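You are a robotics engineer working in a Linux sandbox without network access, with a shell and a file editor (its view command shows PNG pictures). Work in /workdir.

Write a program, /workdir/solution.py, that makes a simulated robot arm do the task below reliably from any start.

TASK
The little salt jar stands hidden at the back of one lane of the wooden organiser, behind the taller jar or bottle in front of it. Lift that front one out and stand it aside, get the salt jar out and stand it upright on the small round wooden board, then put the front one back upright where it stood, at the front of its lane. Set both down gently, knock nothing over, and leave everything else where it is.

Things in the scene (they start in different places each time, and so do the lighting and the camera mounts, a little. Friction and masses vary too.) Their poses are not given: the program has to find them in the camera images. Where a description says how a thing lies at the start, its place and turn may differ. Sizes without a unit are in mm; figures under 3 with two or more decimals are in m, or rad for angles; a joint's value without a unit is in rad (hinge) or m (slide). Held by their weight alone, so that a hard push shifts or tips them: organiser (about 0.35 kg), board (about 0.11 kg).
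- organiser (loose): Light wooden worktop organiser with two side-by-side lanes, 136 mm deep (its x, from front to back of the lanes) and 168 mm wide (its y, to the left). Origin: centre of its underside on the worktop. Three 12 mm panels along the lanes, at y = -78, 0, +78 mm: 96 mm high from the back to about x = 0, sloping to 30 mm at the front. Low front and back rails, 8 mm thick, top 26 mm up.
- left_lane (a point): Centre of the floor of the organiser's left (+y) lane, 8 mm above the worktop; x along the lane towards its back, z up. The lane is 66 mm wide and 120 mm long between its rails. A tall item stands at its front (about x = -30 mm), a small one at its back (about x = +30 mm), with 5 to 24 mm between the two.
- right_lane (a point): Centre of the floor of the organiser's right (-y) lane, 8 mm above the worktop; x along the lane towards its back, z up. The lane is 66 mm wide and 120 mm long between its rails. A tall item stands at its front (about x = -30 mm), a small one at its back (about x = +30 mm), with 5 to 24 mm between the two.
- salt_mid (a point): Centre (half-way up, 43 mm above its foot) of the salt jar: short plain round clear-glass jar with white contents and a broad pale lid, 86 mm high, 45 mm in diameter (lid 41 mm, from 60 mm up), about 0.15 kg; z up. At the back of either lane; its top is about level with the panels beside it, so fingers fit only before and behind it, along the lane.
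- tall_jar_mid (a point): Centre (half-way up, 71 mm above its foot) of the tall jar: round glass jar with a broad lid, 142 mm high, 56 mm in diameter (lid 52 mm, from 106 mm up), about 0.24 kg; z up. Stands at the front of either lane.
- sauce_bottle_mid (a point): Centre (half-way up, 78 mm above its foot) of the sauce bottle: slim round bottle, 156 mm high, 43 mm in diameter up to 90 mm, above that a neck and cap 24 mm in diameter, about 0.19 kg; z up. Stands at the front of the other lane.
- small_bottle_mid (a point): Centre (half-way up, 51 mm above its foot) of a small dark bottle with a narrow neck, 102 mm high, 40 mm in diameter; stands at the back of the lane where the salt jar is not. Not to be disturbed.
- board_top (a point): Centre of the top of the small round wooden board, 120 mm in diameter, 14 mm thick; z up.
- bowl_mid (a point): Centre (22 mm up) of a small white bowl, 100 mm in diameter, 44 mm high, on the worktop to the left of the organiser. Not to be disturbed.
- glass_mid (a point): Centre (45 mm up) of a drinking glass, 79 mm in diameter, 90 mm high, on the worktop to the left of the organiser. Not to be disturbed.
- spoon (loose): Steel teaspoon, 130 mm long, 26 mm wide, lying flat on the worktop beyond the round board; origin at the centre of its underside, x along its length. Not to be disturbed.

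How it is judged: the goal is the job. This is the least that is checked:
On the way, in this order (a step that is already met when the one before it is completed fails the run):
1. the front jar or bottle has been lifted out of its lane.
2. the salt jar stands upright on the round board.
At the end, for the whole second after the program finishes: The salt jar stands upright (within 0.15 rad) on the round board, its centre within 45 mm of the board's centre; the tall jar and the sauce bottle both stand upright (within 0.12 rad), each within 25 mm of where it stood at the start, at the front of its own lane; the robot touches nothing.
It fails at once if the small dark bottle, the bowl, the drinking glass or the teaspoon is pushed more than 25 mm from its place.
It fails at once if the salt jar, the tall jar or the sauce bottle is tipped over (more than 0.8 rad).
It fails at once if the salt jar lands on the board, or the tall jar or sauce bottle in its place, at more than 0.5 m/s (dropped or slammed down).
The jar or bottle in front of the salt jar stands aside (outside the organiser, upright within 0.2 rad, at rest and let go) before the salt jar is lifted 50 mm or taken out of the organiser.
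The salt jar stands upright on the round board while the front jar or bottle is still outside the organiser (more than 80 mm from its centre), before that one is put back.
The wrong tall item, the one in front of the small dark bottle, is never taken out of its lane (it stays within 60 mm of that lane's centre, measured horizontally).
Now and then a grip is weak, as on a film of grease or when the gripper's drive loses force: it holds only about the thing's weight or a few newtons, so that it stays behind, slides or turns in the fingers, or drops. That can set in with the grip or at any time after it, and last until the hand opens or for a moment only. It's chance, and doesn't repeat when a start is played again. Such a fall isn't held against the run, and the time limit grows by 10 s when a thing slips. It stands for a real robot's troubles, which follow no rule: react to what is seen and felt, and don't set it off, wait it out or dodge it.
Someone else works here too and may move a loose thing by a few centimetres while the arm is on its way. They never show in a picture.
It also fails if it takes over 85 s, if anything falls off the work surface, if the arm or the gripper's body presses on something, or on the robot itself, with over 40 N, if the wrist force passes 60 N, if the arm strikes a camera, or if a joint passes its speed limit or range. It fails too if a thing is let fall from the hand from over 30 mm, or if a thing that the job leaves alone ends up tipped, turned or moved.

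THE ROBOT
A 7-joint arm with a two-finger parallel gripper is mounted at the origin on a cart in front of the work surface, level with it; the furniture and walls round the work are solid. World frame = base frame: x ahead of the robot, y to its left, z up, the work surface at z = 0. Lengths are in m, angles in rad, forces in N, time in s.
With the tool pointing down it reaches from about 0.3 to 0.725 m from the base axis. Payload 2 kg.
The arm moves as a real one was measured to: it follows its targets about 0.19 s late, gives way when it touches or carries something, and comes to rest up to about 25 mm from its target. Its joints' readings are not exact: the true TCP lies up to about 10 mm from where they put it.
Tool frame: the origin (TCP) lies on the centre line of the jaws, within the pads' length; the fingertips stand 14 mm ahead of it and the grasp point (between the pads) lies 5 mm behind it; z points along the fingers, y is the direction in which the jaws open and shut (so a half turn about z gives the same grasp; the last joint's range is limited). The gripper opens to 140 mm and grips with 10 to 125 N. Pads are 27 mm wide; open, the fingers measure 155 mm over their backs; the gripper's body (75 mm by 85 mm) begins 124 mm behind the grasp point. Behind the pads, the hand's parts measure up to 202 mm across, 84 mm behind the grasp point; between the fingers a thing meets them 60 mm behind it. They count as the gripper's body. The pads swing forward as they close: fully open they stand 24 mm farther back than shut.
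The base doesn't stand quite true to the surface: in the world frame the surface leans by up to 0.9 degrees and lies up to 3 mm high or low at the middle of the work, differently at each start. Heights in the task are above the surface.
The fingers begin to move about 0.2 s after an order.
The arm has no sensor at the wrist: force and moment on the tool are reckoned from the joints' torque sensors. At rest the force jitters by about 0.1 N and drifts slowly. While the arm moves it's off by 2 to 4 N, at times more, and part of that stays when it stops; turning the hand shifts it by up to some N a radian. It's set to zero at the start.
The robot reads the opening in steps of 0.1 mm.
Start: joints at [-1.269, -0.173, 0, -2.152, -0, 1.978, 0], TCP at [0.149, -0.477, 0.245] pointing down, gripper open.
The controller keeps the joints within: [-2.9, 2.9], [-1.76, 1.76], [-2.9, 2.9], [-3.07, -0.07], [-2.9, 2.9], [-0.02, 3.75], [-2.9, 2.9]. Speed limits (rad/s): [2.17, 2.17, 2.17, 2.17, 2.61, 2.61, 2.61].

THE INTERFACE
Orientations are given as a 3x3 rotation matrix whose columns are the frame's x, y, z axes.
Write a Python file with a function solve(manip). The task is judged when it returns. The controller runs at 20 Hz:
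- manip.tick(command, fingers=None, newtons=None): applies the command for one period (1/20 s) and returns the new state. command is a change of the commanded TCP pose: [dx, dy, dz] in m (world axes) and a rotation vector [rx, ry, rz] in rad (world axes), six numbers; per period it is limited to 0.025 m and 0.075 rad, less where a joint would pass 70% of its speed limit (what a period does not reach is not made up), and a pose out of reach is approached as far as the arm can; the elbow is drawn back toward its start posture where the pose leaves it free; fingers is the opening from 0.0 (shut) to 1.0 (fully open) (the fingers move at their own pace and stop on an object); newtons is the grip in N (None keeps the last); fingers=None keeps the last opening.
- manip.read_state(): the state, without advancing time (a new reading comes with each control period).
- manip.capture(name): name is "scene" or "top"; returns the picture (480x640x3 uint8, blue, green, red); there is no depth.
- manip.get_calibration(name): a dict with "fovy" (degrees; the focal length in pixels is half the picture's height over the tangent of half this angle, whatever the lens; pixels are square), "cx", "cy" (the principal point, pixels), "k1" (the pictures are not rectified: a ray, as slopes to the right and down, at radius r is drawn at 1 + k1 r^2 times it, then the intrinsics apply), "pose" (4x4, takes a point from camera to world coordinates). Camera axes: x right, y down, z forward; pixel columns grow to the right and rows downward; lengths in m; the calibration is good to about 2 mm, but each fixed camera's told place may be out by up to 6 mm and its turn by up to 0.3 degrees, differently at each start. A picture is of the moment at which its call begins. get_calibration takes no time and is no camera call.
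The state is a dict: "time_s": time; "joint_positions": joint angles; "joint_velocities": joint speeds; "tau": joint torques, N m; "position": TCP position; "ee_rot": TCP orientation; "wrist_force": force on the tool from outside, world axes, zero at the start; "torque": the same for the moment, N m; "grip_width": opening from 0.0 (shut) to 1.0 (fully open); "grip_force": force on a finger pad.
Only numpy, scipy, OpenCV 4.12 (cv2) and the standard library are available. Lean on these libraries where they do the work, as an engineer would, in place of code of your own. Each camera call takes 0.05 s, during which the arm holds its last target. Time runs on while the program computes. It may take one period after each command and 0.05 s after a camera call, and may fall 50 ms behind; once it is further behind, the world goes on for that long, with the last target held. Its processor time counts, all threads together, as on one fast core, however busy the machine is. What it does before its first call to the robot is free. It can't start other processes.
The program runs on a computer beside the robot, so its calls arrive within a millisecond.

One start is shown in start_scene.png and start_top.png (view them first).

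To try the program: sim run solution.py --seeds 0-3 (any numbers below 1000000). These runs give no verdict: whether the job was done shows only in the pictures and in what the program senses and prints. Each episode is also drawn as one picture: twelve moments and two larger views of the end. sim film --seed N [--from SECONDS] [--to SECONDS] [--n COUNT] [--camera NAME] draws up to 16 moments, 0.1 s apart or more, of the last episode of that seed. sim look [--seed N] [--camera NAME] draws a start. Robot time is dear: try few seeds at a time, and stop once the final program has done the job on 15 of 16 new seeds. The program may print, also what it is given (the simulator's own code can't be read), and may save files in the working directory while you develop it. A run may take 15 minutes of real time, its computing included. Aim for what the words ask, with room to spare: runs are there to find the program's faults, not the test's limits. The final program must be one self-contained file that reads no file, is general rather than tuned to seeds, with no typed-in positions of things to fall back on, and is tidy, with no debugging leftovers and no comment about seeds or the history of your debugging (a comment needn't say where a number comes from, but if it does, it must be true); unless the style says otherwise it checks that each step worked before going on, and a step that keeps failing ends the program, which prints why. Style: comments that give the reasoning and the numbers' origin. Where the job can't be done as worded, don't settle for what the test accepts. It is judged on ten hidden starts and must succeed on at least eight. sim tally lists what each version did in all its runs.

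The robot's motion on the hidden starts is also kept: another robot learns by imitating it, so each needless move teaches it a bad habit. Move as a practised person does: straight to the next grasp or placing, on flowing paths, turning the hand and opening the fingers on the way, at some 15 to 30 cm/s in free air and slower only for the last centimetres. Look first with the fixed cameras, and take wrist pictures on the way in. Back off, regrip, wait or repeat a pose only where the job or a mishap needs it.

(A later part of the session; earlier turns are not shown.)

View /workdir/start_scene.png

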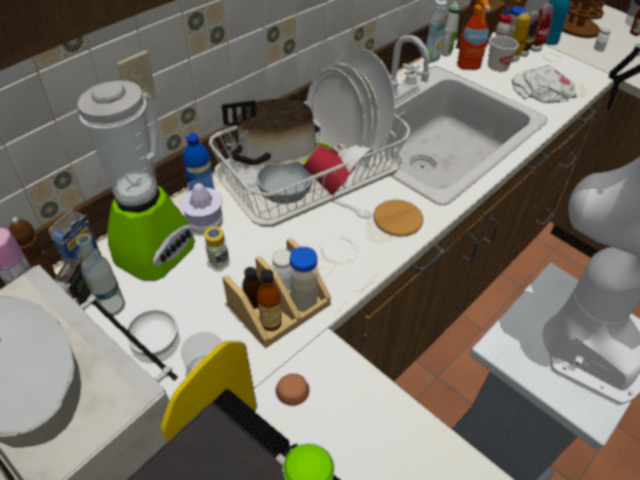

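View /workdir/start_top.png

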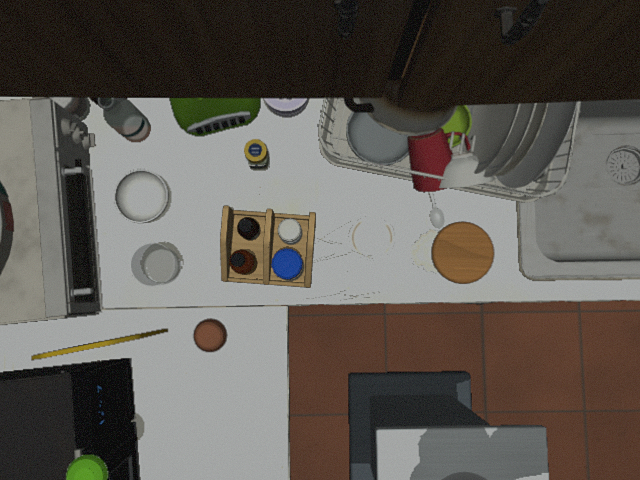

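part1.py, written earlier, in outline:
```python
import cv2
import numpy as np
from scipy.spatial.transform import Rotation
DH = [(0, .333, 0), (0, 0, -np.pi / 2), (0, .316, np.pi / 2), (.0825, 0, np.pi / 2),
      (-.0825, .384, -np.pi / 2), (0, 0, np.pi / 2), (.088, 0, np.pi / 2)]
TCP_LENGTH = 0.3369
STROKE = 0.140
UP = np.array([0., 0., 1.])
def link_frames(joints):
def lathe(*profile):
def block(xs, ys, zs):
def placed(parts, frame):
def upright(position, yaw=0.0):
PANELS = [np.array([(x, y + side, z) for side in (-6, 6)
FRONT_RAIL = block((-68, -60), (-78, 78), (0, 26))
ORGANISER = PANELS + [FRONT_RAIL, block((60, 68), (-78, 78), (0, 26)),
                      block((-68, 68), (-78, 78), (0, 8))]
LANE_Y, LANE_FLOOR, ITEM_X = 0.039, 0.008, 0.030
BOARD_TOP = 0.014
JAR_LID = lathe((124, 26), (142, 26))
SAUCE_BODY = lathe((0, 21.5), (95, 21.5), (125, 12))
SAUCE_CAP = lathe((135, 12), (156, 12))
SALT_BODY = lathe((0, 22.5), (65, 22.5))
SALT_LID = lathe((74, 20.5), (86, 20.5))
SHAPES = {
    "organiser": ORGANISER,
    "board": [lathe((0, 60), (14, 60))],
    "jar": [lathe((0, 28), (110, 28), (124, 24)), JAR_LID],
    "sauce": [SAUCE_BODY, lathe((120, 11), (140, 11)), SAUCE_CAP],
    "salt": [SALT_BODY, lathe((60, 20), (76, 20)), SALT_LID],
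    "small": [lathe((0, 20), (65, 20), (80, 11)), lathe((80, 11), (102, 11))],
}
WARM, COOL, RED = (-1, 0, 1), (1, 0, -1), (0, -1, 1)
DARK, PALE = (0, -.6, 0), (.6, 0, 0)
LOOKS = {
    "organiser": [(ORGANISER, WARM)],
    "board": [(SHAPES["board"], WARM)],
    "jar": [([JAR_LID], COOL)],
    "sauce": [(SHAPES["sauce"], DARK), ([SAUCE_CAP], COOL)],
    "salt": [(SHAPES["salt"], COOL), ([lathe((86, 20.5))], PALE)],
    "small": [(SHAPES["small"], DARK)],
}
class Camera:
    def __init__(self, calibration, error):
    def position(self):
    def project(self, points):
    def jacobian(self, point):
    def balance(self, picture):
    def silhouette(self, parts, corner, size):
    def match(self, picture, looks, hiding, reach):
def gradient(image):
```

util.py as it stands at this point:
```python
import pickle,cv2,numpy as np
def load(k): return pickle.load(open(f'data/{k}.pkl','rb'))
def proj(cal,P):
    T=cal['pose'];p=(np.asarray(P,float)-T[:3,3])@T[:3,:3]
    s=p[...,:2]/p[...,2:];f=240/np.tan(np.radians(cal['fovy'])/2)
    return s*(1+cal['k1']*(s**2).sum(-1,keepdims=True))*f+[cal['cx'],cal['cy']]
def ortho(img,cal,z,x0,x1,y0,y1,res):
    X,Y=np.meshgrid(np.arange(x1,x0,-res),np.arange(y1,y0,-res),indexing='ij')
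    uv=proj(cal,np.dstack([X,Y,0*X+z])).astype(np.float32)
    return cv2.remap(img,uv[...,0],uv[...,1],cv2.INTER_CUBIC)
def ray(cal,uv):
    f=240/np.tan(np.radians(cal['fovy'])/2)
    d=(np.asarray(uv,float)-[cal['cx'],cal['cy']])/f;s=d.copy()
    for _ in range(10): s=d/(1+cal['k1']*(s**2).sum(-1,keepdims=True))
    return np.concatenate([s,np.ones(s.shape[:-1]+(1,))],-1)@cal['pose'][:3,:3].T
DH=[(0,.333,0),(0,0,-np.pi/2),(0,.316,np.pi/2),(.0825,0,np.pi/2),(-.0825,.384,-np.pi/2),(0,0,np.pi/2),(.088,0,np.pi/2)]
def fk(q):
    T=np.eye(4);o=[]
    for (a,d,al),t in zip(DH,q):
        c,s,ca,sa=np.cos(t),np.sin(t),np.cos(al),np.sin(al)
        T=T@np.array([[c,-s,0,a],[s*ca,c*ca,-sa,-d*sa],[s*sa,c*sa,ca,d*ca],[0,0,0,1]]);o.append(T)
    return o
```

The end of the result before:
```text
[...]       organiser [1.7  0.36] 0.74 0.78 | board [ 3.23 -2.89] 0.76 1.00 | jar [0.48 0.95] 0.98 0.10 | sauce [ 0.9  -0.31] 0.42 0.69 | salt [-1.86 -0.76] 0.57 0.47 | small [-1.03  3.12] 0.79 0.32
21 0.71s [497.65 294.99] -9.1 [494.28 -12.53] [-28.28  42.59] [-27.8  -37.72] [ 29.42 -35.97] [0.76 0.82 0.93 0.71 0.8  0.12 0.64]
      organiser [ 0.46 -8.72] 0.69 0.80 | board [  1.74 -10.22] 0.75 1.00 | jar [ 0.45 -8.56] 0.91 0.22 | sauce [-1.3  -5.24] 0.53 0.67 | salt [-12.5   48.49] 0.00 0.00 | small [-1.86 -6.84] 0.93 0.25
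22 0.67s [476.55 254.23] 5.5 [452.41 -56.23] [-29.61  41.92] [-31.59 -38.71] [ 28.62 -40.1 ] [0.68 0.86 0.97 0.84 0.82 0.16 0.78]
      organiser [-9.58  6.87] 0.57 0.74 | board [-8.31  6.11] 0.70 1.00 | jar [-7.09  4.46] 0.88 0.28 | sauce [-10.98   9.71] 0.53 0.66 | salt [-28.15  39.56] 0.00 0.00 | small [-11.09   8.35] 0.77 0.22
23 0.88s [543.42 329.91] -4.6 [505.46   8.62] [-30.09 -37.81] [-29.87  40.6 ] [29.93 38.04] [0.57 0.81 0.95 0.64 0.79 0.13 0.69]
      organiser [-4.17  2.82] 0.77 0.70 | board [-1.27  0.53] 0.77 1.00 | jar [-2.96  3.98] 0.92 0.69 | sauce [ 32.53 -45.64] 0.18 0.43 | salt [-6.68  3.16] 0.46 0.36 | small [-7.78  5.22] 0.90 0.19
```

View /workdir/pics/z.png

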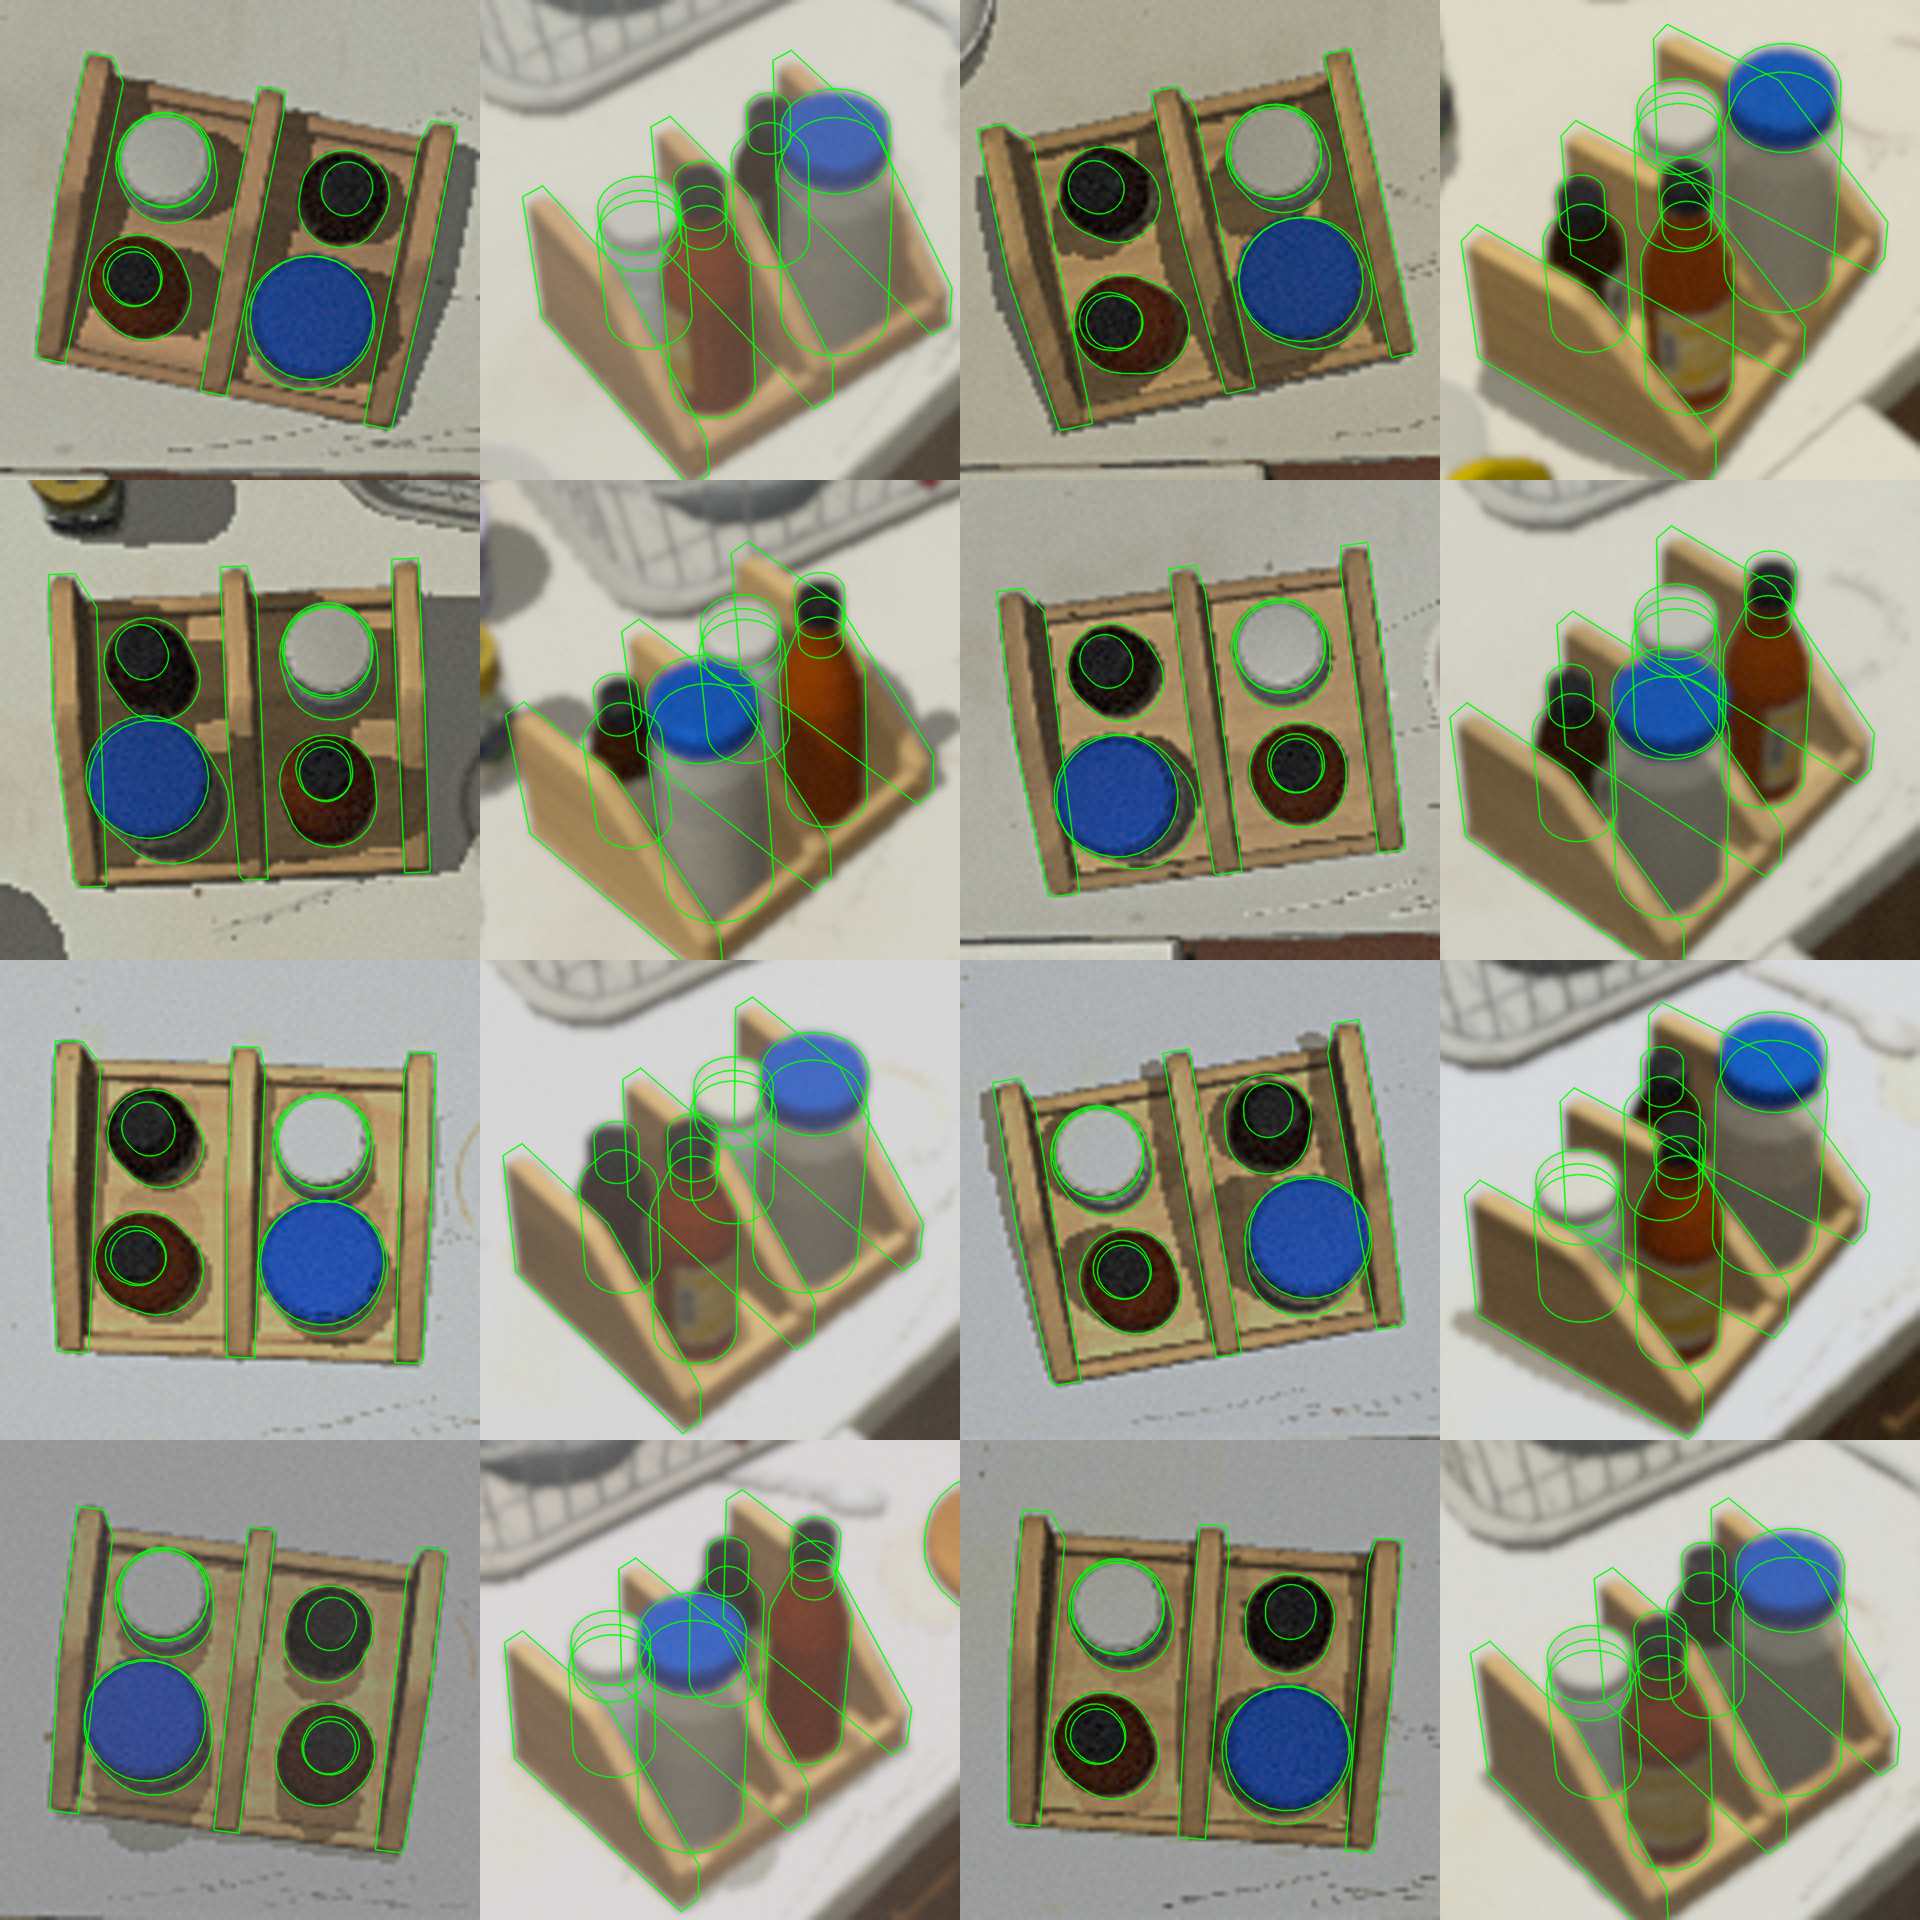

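```bash
cd /workdir; cat > t2.py <<'E'
from part1 import *
import part1,pickle
from util import load
np.set_printoptions(precision=2,suppress=True,linewidth=220)
res=pickle.load(open('data/t1.pkl','rb'))
D={}
for k in range(24):
    d=load(k)
    for g in (1,1.5,2.2):
      for c in ('top','scene'):
        im=(255*(d[c]/255.)**g).round().astype(np.uint8);C=Camera(d[c+'_cal'],np.zeros(6));C.balance(im);D[k,c,g]=(C,im)
def hid(k,c,n):
    P,yaw=res[k];F=upright(P['organiser'],yaw);C=D[k,c,1][0]
    dist=lambda m:np.linalg.norm((P[m]-C.position)[:2])
    h=[p for m in P if m not in (n,'organiser','board') and (n=='organiser' or dist(m)<dist(n)) for p in placed(SHAPES[m],upright(P[m]))]
    if c=='top': return []
    if n!='organiser': h+=placed([FRONT_RAIL]+[p for p in PANELS if p[0,1]>(P[n]-P['organiser'])@F[:3,1]],F)
    return h
def run(n,looks,c,g=1,reach=8):
    o=[]
    for k in range(24):
        P,yaw=res[k];C,im=D[k,c,g];F=upright(P[n],yaw)
        sh,q,v=C.match(im,[(placed(a,F),b) for a,b in looks],hid(k,c,n),reach);o.append((*sh,q,v))
    return np.array(o)
if __name__=='__main__':
  for g in (1,1.5,2.2):
    print(g,[(n,c,round(run(n,LOOKS[n],c,g)[:,2].mean(),3)) for n in ('organiser','board','jar') for c in ('top','scene')])
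  # put the scene camera in line with the top one, from the board and the jar lid
  def org(h=96,xb=68,w=84,xs=0,hf=30,xf=68,hr=26,t=12):
    return [([np.array([(x,y+s,z) for s in (-t/2,t/2) for x,z in ((-xf,0),(-xf,hf),(xs,h),(xb,h),(xb,0))])/1000 for y in (t/2-w,0,w-t/2)]+[block((-xf,-60),(-78,78),(0,hr)),block((60,xb),(-78,78),(0,hr)),block((-xf,xb),(-78,78),(0,8))],WARM)]
  def fit(n,f,p,cams):
    sc=lambda p:np.mean([run(n,f(**p),c)[:,2].mean() for c in cams]);b=sc(p);b0=b
    for st in (2,1,1,.5):
        for key in p:
            for s in (st,-st):
                while True:
                    q=dict(p);q[key]+=s;v=sc(q)
                    if v>b+2e-4:p,b=q,v
                    else:break
    print(n,cams,p,round(b0,3),round(b,3))
  for c in (['top'],['scene']):
    fit('organiser',org,dict(h=96,xb=68,w=84,xs=0,hf=30,xf=68,hr=26,t=12),c)
    fit('board',lambda r,h:[([lathe((0,r),(h,r))],WARM)],dict(r=60,h=14),c)
    fit('jar',lambda r,h:[([lathe((h,r),(142,r))],COOL)],dict(r=26,h=124),c)
E
time python3 t2.py
cat > exp2.py <<'E'
import numpy as np, pickle, hashlib
from scipy.spatial.transform import Rotation as Ro
def solve(m):
    s=m.read_state(); ims=[]
    cp=s['position'].copy(); cR=Ro.from_matrix(s['ee_rot'])
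    def down(y): return Ro.from_euler('z',y)*Ro.from_euler('x',np.pi)
    def tick(p,R,f=None):
        nonlocal cp,cR,s
        s=m.tick(np.r_[p-cp,(R*cR.inv()).as_rotvec()],f); cp=p.copy();cR=R
    def snap(c):
        ims.append((c,m.read_state(),m.capture(c)))
    def move(p,yaw,T,f=None,polar=False,hold=0):
        p0=cp.copy();R0=cR;rv=(down(yaw)*R0.inv()).as_rotvec();n=int(T*20);p=np.array(p,float)
        for i in range(1,n+1):
            u=i/n;u=u*u*(3-2*u)
            q=p0+(p-p0)*u
            if polar:
                a0,a1=np.arctan2(p0[1],p0[0]),np.arctan2(p[1],p[0]);r=np.hypot(*p0[:2])*(1-u)+np.hypot(*p[:2])*u;a=a0+(a1-a0)*u
                q[:2]=r*np.cos(a),r*np.sin(a)
            tick(q,Ro.from_rotvec(rv*u)*R0,f)
            if i%5==0 and q[1]>-.15: snap('scene' if i%10 else 'top')
        for i in range(hold): tick(cp,cR)
        snap('scene');snap('top')
    snap('top');snap('scene')
    h=hashlib.md5(ims[0][2].tobytes()).hexdigest()[:6];print(h)
    r=np.random.default_rng(int(h,16));Y=-np.pi/2+r.uniform(-.25,.25)
    move([.47,.28,.22],Y,3.5,r.uniform(.4,.65),True,10)
    move([.36,.42,.22],Y,1,None,False,10)
    move([.50,.12,.22],Y,1.8,r.uniform(.2,.6),False,10)
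    move([.46,-.02,.12],Y,1.2,None,False,10)
    pickle.dump((ims,m.get_calibration('scene'),m.get_calibration('top')),open(f'data/h_{h}.pkl','wb'))
E
sim run exp2.py --seeds 1-8 | grep -v -e peaks -e printed -e drawn
```

```text
1 [('organiser', 'top', np.float64(0.796)), ('organiser', 'scene', np.float64(0.685)), ('board', 'top', np.float64(0.766)), ('board', 'scene', np.float64(0.705)), ('jar', 'top', np.float64(0.952)), ('jar', 'scene', np.float64(0.898))]
1.5 [('organiser', 'top', np.float64(0.802)), ('organiser', 'scene', np.float64(0.713)), ('board', 'top', np.float64(0.757)), ('board', 'scene', np.float64(0.743)), ('jar', 'top', np.float64(0.95)), ('jar', 'scene', np.float64(0.904))]
2.2 [('organiser', 'top', np.float64(0.78)), ('organiser', 'scene', np.float64(0.694)), ('board', 'top', np.float64(0.702)), ('board', 'scene', np.float64(0.75)), ('jar', 'top', np.float64(0.941)), ('jar', 'scene', np.float64(0.893))]
organiser ['top'] {'h': 78.5, 'xb': 66, 'w': 84, 'xs': 0, 'hf': 16, 'xf': 69, 'hr': 21, 't': 9} 0.796 0.854
board ['top'] {'r': 58, 'h': 10} 0.766 0.918
jar ['top'] {'r': 25.5, 'h': 137} 0.952 0.965
organiser ['scene'] {'h': 89, 'xb': 62, 'w': 84, 'xs': 18, 'hf': 23, 'xf': 68, 'hr': 26, 't': 11} 0.685 0.82
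board ['scene'] {'r': 55.5, 'h': 8.5} 0.705 0.933
jar ['scene'] {'r': 24.5, 'h': 130.0} 0.898 0.955
seed 1: ran (12.4 s)
    1715d2
seed 2: ran (12.4 s)
    a85d4d
seed 3: ran (12.4 s)
    be2f8d
seed 4: ran (12.4 s)
    a96edc
seed 5: ran (12.4 s)
    11defa
seed 6: ran (12.4 s)
    b93119
seed 7: ran (12.4 s)
    d86d30
seed 8: ran (12.4 s)
    e00025
8 run

real	1m46.648s
user	1m42.619s
sys	0m4.599s
```

```bash
cd /workdir; cat > t3.py <<'E'
from t2 import *
def org(h=96,xb=68,w=84,xs=0,hf=30,xf=68,hr=26,t=12):
    return [([np.array([(x,y+s,z) for s in (-t/2,t/2) for x,z in ((-xf,0),(-xf,hf),(xs,h),(xb,h),(xb,0))])/1000 for y in (t/2-w,0,w-t/2)]+[block((-xf,-60),(-78,78),(0,hr)),block((60,xb),(-78,78),(0,hr)),block((-xf,xb),(-78,78),(0,8))],WARM)]
def fit(n,f,p,cams):
    sc=lambda p:np.mean([run(n,f(**p),c,g)[:,2].mean() for c,g in cams]);b=sc(p);b0=b
    for st in (2,1,.5):
        for key in p:
            for s in (st,-st):
                while True:
                    q=dict(p);q[key]+=s;v=sc(q)
                    if v>b+5e-4:p,b=q,v
                    else:break
    print(n,cams,p,round(b0,3),round(b,3),flush=True)
import sys
c=eval(sys.argv[1])
fit('board',lambda r,h:[([lathe((0,r),(h,r))],WARM)],dict(r=60,h=14),c)
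fit('jar',lambda r,h:[([lathe((h,r),(142,r))],COOL)],dict(r=26,h=124),c)
fit('sauce',lambda r,h,h2,rn,rc,hc:[([lathe((0,r),(h,r),(h2,rn)),lathe((110,rn),(140,rn)),lathe((hc,rc),(156,rc))],DARK)],dict(r=21.5,h=95,h2=125,rn=11,rc=12,hc=135),c)
fit('organiser',org,dict(h=96,xb=68,w=84,xs=0,hf=30,xf=68,hr=26,t=12),c)
E
for a in "[('scene',2.2)]" "[('scene',1.5)]" "[('top',2.2)]" "[('scene',1)]"; do OPENBLAS_NUM_THREADS=1 python3 t3.py "$a" & done; wait
python3 - <<'E'
import pickle,glob,cv2,numpy as np
t=[]
for i,h in enumerate('1715d2 a85d4d be2f8d a96edc 11defa b93119 d86d30 e00025'.split()):
    ims,cs,ct=pickle.load(open(f'data/h_{h}.pkl','rb'));a=ims[0][2];b=ims[-1][2];c=[x for x in ims if x[0]=='scene']
    t.append(np.hstack([cv2.absdiff(a,b)[120:330,150:520]*3,cv2.absdiff(c[0][2],c[-9][2])[150:360,120:490]*3]))
cv2.imwrite('pics/z.png',np.vstack([np.hstack(t[i:i+2]) for i in range(0,8,2)]))
E
```

View /workdir/pics/z.png

```text
board [('top', 2.2)] {'r': 56, 'h': 20} 0.702 0.915
board [('scene', 1.5)] {'r': 55.5, 'h': 9.0} 0.743 0.942
board [('scene', 1)] {'r': 55.5, 'h': 9.0} 0.705 0.933
board [('scene', 2.2)] {'r': 56.0, 'h': 7.5} 0.75 0.943
jar [('top', 2.2)] {'r': 24.5, 'h': 124} 0.941 0.965
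jar [('scene', 1.5)] {'r': 24.5, 'h': 128} 0.904 0.952
jar [('scene', 1)] {'r': 24, 'h': 128} 0.898 0.952
jar [('scene', 2.2)] {'r': 24, 'h': 138} 0.893 0.965
sauce [('top', 2.2)] {'r': 21.0, 'h': 85, 'h2': 125, 'rn': 11, 'rc': 12, 'hc': 135} 0.719 0.732
sauce [('scene', 1.5)] {'r': 21.0, 'h': 95, 'h2': 131, 'rn': 10, 'rc': 11, 'hc': 135} 0.655 0.666
sauce [('scene', 2.2)] {'r': 21.5, 'h': 95, 'h2': 131, 'rn': 11, 'rc': 11, 'hc': 135} 0.622 0.63
sauce [('scene', 1)] {'r': 20.5, 'h': 95, 'h2': 131, 'rn': 10, 'rc': 10.5, 'hc': 135} 0.657 0.674
organiser [('top', 2.2)] {'h': 76, 'xb': 66, 'w': 84, 'xs': 0, 'hf': 16, 'xf': 69, 'hr': 24, 't': 9} 0.78 0.85
organiser [('scene', 2.2)] {'h': 92.5, 'xb': 64, 'w': 84, 'xs': 2, 'hf': 26, 'xf': 67, 'hr': 26, 't': 12} 0.694 0.748
organiser [('scene', 1.5)] {'h': 91, 'xb': 62, 'w': 84, 'xs': 4, 'hf': 24, 'xf': 68, 'hr': 26, 't': 11.5} 0.713 0.813
organiser [('scene', 1)] {'h': 88.5, 'xb': 62, 'w': 84, 'xs': 12, 'hf': 22, 'xf': 68, 'hr': 26, 't': 11.5} 0.685 0.82
```

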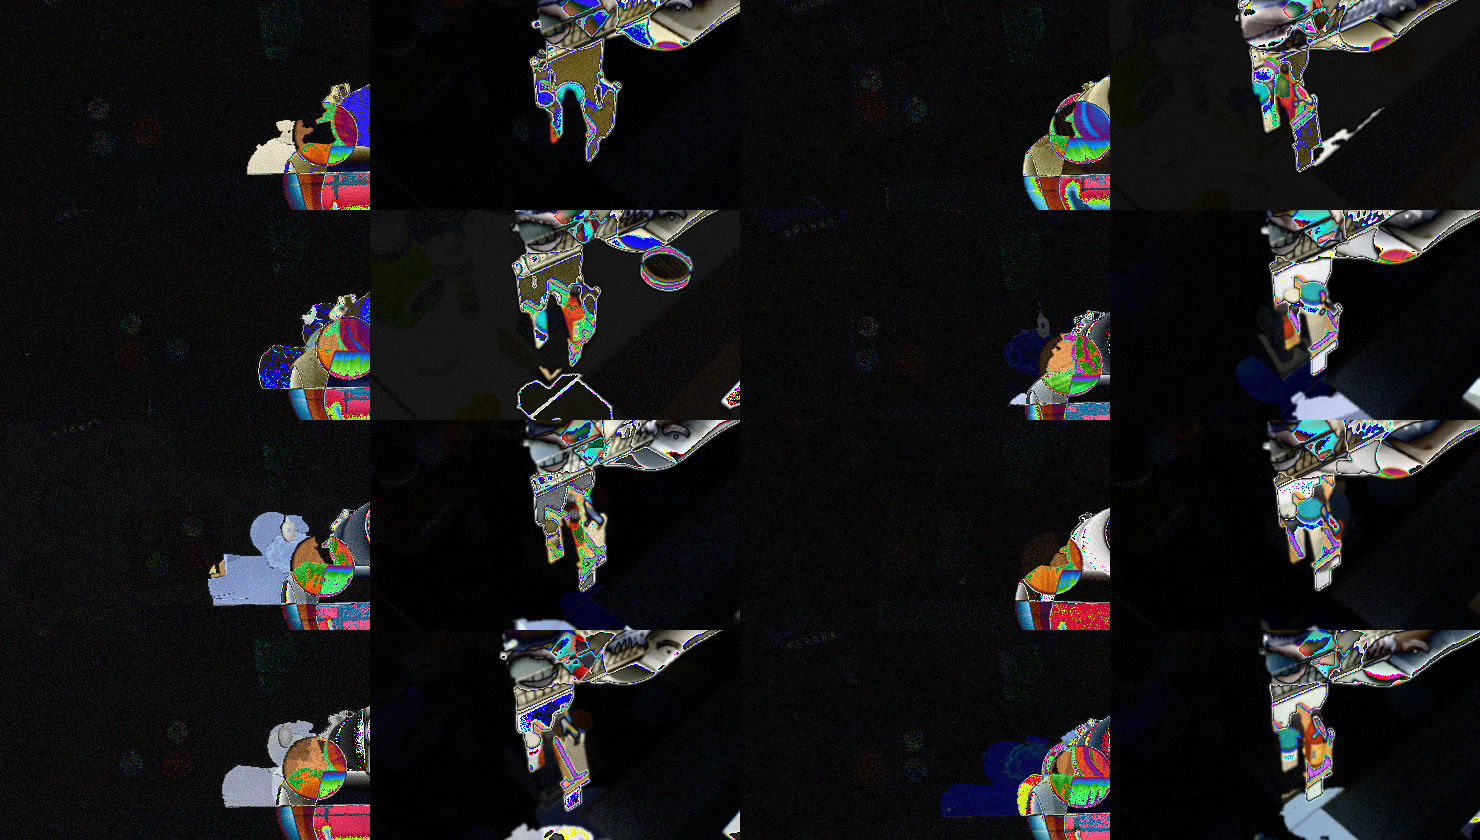

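```bash
cd /workdir; cat > t4.py <<'E'
from part1 import *
import pickle,sys
from scipy.optimize import minimize
np.set_printoptions(precision=2,suppress=True,linewidth=220)
H='1715d2 a85d4d be2f8d a96edc 11defa b93119 d86d30 e00025'.split()
E=[]
for h in H:
    ims,cs,ct=pickle.load(open(f'data/h_{h}.pkl','rb'));C={'top':Camera(ct,np.zeros(6)),'scene':Camera(cs,np.zeros(6))}
    C['top'].balance(ims[0][2]);C['scene'].balance(ims[1][2]);E.append((C,ims[2:]))
def back(w): return 100*(1-np.sqrt(1-(w/200-.049)**2))
def fingers(w,tip=14,wd=13.5,t0=7.5,t1=12,g=0):
    z=tip-back(w)
    f=[np.array([(x,s*(w/2+g+y),z-u) for x in(-wd,wd) for u,t in((0,t0),(65,t1)) for y in(0,t)])/1000 for s in(-1,1)]
    hid=[np.vstack([block((-15,15),(s*w/2,s*(w/2+30)),(z-58,)),block((-20,20),(0,s*75),(-135,))]) for s in(-1,1)]
    return f,hid
def cap(r=36,r2=36,h=70,a=0,b=0,dx=0):
    t=np.linspace(0,2*np.pi,32,endpoint=False)
    return [np.c_[88+dx+r*np.cos(t),h+a*np.cos(t)+b*np.cos(2*t),r2*np.sin(t)]/1000]
def meas(c,p,step=1,reach=14):
    o=[]
    for e,(C,ims) in enumerate(E):
        for i,(cc,s,im) in enumerate(ims):
            if cc!=c or i%step: continue
            F=link_frames(s['joint_positions'])
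            if c=='scene':
                f,h=fingers(s['grip_width']*140,**p);sh,q,v=C[c].match(im,[(placed(f,F[7]),DARK)],placed(h,F[7]),reach)
            else: sh,q,v=C[c].match(im,[(placed(cap(**p),F[5]),DARK)],[],reach)
            o.append((e,i,*sh,q,v,*s['position']*1e3,np.linalg.norm(s['joint_velocities'])))
    return np.array(o)
def fit(c,p,keys):
    sc=lambda p:(lambda q:q[q>.3].mean())(meas(c,p)[:,4]);b=sc(p)
    for st in (4,2,1,.5):
        for key in keys:
            for s in (st,-st):
                while True:
                    q=dict(p);q[key]+=s;v=sc(q)
                    if v>b+3e-4:p,b=q,v
                    else:break
    print(c,p,b);return p
if __name__=='__main__':
  c=sys.argv[1]
  p=fit(c,dict(tip=14,wd=13.5,t0=7.5,t1=12,g=0),['wd','t0','t1','g']) if c=='scene' else fit(c,dict(r=36,r2=36,h=70,a=0,b=0,dx=0),['r','r2','a','b'])
  o=meas(c,p);print(o[o[:,0]<3])
  for e in range(8): k=(o[:,0]==e)&(o[:,4]>.5);print(e,np.median(o[k,2:4],0),o[k,2:4].std(0))
E
export OPENBLAS_NUM_THREADS=1; python3 t4.py scene > a.txt & python3 t4.py top > b.txt; wait; cat a.txt b.txt
```

```text
scene {'tip': 14, 'wd': 11.5, 't0': 6.5, 't1': 7, 'g': 0} 0.8222207474211852
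[[  0.     1.    -3.91   3.09   0.88   0.62 515.79 -62.47 225.48   0.8 ]
 [  0.     3.    -2.35   0.54   0.82   0.61 514.6  117.26 221.9    0.7 ]
 [  0.     5.    -2.     4.02   0.91   0.59 476.61 239.43 219.59   0.43]
 [  0.     7.    -1.85   3.98   0.94   0.58 460.93 273.48 218.31   0.25]
 [  0.     9.    -1.58   4.     0.93   0.58 459.07 276.71 218.26   0.22]
 [  0.    11.    -0.76   4.24   0.86   0.55 396.83 360.33 218.22   0.55]
 [  0.    13.    -0.13   4.58   0.77   0.53 354.06 411.65 217.89   0.21]
 [  0.    15.    -0.08   4.41   0.78   0.53 354.77 411.22 217.87   0.17]
 [  0.    17.    -0.72   4.31   0.83   0.55 396.49 349.59 215.6    0.55]
 [  0.    19.    -2.06   3.62   0.94   0.59 450.19 226.19 217.79   0.53]
 [  0.    21.    -2.21   2.12   0.86   0.6  487.96 132.08 218.12   0.22]
 [  0.    22.    -2.54   2.44   0.88   0.6  491.85 119.74 218.25   0.  ]
 [  0.    24.    -2.52   2.46   0.87   0.61 492.19 118.68 218.08   0.08]
 [  0.    26.    -2.85   2.93   0.91   0.6  483.3   55.22 169.71   0.57]
 [  0.    28.    -2.84   2.29   0.92   0.59 458.27 -19.68 116.64   0.05]
 [  1.     1.    -3.27   4.92   0.9    0.62 515.77 -62.38 225.5    0.93]
 [  1.     3.    -1.86   4.72   0.86   0.59 514.6  117.4  221.94   0.8 ]
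 [  1.     5.    -1.87   6.48   0.91   0.58 476.76 239.61 219.6    0.48]
 [  1.     7.    -1.47   7.43   0.92   0.57 461.13 273.67 218.32   0.26]
 [  1.     9.    -1.41   7.03   0.93   0.57 459.28 276.89 218.27   0.23]
 [  1.    11.    -0.52   7.23   0.77   0.52 397.12 360.42 218.26   0.55]
 [  1.    13.    -0.17   8.45   0.88   0.46 354.02 411.68 217.97   0.21]
 [  1.    15.    -0.2    8.74   0.91   0.44 354.76 411.24 217.94   0.18]
 [  1.    17.    -1.16   8.61   0.64   0.42 396.59 349.65 215.62   0.55]
 [  1.    19.    -1.71   7.24   0.95   0.46 450.23 226.27 217.81   0.53]
 [  1.    21.    -2.07   5.4    0.87   0.52 487.93 132.14 218.15   0.22]
 [  1.    22.    -2.04   5.38   0.9    0.53 491.8  119.81 218.28   0.  ]
 [  1.    24.    -2.09   5.37   0.9    0.53 492.13 118.79 218.12   0.08]
 [  1.    26.    -2.38   5.32   0.91   0.55 483.32  55.29 169.76   0.57]
 [  1.    28.    -2.36   5.08   0.88   0.57 458.31 -19.58 116.65   0.05]
 [  2.     1.    -3.1    0.44   0.87   0.63 515.77 -62.48 225.5    0.8 ]
 [  2.     3.    -2.16  -0.3    0.84   0.61 514.58 117.24 221.92   0.7 ]
 [  2.     5.    -1.85   1.84   0.91   0.59 476.59 239.41 219.61   0.43]
 [  2.     7.    -1.31   1.74   0.92   0.58 460.91 273.46 218.33   0.25]
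 [  2.     9.    -1.36   1.71   0.9    0.58 459.06 276.69 218.28   0.22]
 [  2.    11.    -0.54   3.28   0.71   0.55 396.82 360.3  218.25   0.55]
 [  2.    13.     0.19   3.85   0.81   0.54 354.04 411.63 217.91   0.21]
 [  2.    15.     0.27   4.04   0.85   0.53 354.76 411.2  217.9    0.17]
 [  2.    17.    -0.7    2.96   0.7    0.55 396.48 349.61 215.57   0.55]
 [  2.    19.    -1.63   2.5    0.92   0.59 450.2  226.2  217.76   0.53]
 [  2.    21.    -1.96   0.03   0.86   0.61 487.97 132.08 218.09   0.22]
 [  2.    22.    -2.04   0.16   0.87   0.61 491.86 119.74 218.23   0.  ]
 [  2.    24.    -2.12   0.09   0.86   0.61 492.2  118.68 218.06   0.08]
 [  2.    26.    -1.98   0.38   0.91   0.6  483.31  55.22 169.69   0.57]
 [  2.    28.    -2.02  -0.12   0.93   0.59 458.27 -19.68 116.61   0.05]]
0 [-2.06  3.62] [1.04 1.1 ]
1 [-1.86  6.48] [0.82 1.37]
2 [-1.85  1.71] [0.9  1.48]
3 [-0.25  2.69] [1.14 1.27]
4 [-2.31  0.96] [1.03 0.93]
5 [-2.92  0.99] [0.86 1.07]
6 [0.54 4.36] [0.95 3.18]
7 [-1.95 -0.86] [0.68 1.13]
top {'r': 33.5, 'r2': 33.5, 'h': 70, 'a': -3.0, 'b': 2.0, 'dx': 0} 0.7970681584307125
[[   0.      0.    -14.    -14.      0.      0.    489.7  -160.49  227.22    0.99]
 [   0.      2.     -5.58    3.5     0.68    1.    523.05   30.74  223.48    0.78]
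 [   0.      4.     -5.29    3.07    0.81    1.    496.48  188.09  220.63    0.58]
 [   0.      6.     -5.47    3.24    0.78    1.    462.3   269.35  218.77    0.3 ]
 [   0.      8.     -5.39    3.16    0.79    1.    460.93  273.51  218.27    0.25]
 [   0.     10.     -5.32    3.25    0.78    1.    437.47  309.75  218.28    0.52]
 [   0.     12.     -5.89    3.54    0.83    1.    360.2   400.55  218.91    0.36]
 [   0.     14.     -6.04    3.51    0.83    1.    354.14  411.66  217.85    0.21]
 [   0.     16.     -5.9     3.44    0.83    1.    371.34  394.7   217.19    0.36]
 [   0.     18.     -5.63    3.22    0.77    1.    423.41  288.66  217.32    0.6 ]
 [   0.     20.     -5.39    2.7     0.81    1.    474.09  170.87  217.82    0.41]
 [   0.     23.     -5.36    2.94    0.82    1.    491.85  119.74  218.25    0.  ]
 [   0.     25.     -5.4     2.82    0.82    1.    491.32   97.76  202.14    0.44]
 [   0.     27.     -4.79    2.73    0.81    1.    470.31   12.49  139.91    0.49]
 [   0.     29.     -4.66    2.61    0.8     1.    458.3   -19.72  116.69    0.06]
 [   1.      0.    -14.    -14.      0.      0.    489.64 -160.44  227.23    1.14]
 [   1.      2.      1.41   -4.33    0.8     1.    523.02   30.87  223.51    0.9 ]
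 [   1.      4.      0.01   -4.34    0.81    1.    496.56  188.24  220.65    0.66]
 [   1.      6.     -1.03   -3.85    0.78    1.    462.47  269.57  218.79    0.32]
 [   1.      8.     -1.19   -3.79    0.78    1.    461.14  273.71  218.28    0.26]
 [   1.     10.     -1.     -4.24    0.82    1.    437.68  309.92  218.3     0.52]
 [   1.     12.     -2.09   -3.66    0.84    1.    360.23  400.63  218.97    0.35]
 [   1.     14.     -2.4    -3.27    0.83    1.    354.11  411.69  217.93    0.21]
 [   1.     16.     -2.78   -3.08    0.85    1.    371.37  394.72  217.25    0.36]
 [   1.     18.     -2.41   -3.19    0.8     1.    423.56  288.76  217.32    0.59]
 [   1.     20.     -1.28   -3.97    0.82    1.    474.09  170.94  217.86    0.41]
 [   1.     23.     -0.37   -3.97    0.76    1.    491.8   119.81  218.28    0.  ]
 [   1.     25.     -0.52   -4.18    0.81    1.    491.3    97.84  202.21    0.44]
 [   1.     27.      0.09   -4.05    0.83    1.    470.35   12.56  139.93    0.49]
 [   1.     29.      0.66   -3.7     0.8     1.    458.34  -19.62  116.71    0.06]
 [   2.      0.    -14.    -14.      0.      0.    489.68 -160.49  227.24    0.99]
 [   2.      2.      3.31   -1.85    0.73    1.    523.03   30.73  223.49    0.79]
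 [   2.      4.      2.52   -1.4     0.76    1.    496.46  188.07  220.65    0.58]
 [   2.      6.      2.06   -1.25    0.81    1.    462.28  269.34  218.8     0.3 ]
 [   2.      8.      2.13   -1.3     0.81    1.    460.92  273.5   218.29    0.25]
 [   2.     10.      1.98   -1.03    0.81    1.    437.45  309.73  218.3     0.52]
 [   2.     12.      1.5    -0.34    0.83    1.    360.18  400.53  218.93    0.35]
 [   2.     14.      1.48   -0.33    0.83    1.    354.12  411.64  217.87    0.21]
 [   2.     16.      1.47   -0.41    0.83    1.    371.33  394.69  217.2     0.36]
 [   2.     18.      1.88   -0.83    0.79    1.    423.41  288.67  217.29    0.59]
 [   2.     20.      2.36   -1.57    0.77    1.    474.1   170.88  217.8     0.41]
 [   2.     23.      2.85   -1.51    0.76    1.    491.86  119.74  218.23    0.  ]
 [   2.     25.      2.89   -1.71    0.8     1.    491.33   97.76  202.11    0.44]
 [   2.     27.      3.87   -1.57    0.78    1.    470.32   12.48  139.89    0.49]
 [   2.     29.      4.21   -1.62    0.79    1.    458.3   -19.73  116.66    0.06]]
0 [-5.4   3.19] [0.37 0.31]
1 [-1.02 -3.91] [1.19 0.4 ]
2 [ 2.24 -1.35] [0.84 0.5 ]
3 [-2.23  3.96] [0.2  0.59]
4 [-0.62  0.23] [0.17 0.53]
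5 [ 0.42 -0.06] [0.81 0.76]
6 [-0.    0.64] [0.39 0.76]
7 [ 1.92 -0.24] [1.04 0.3 ]
```

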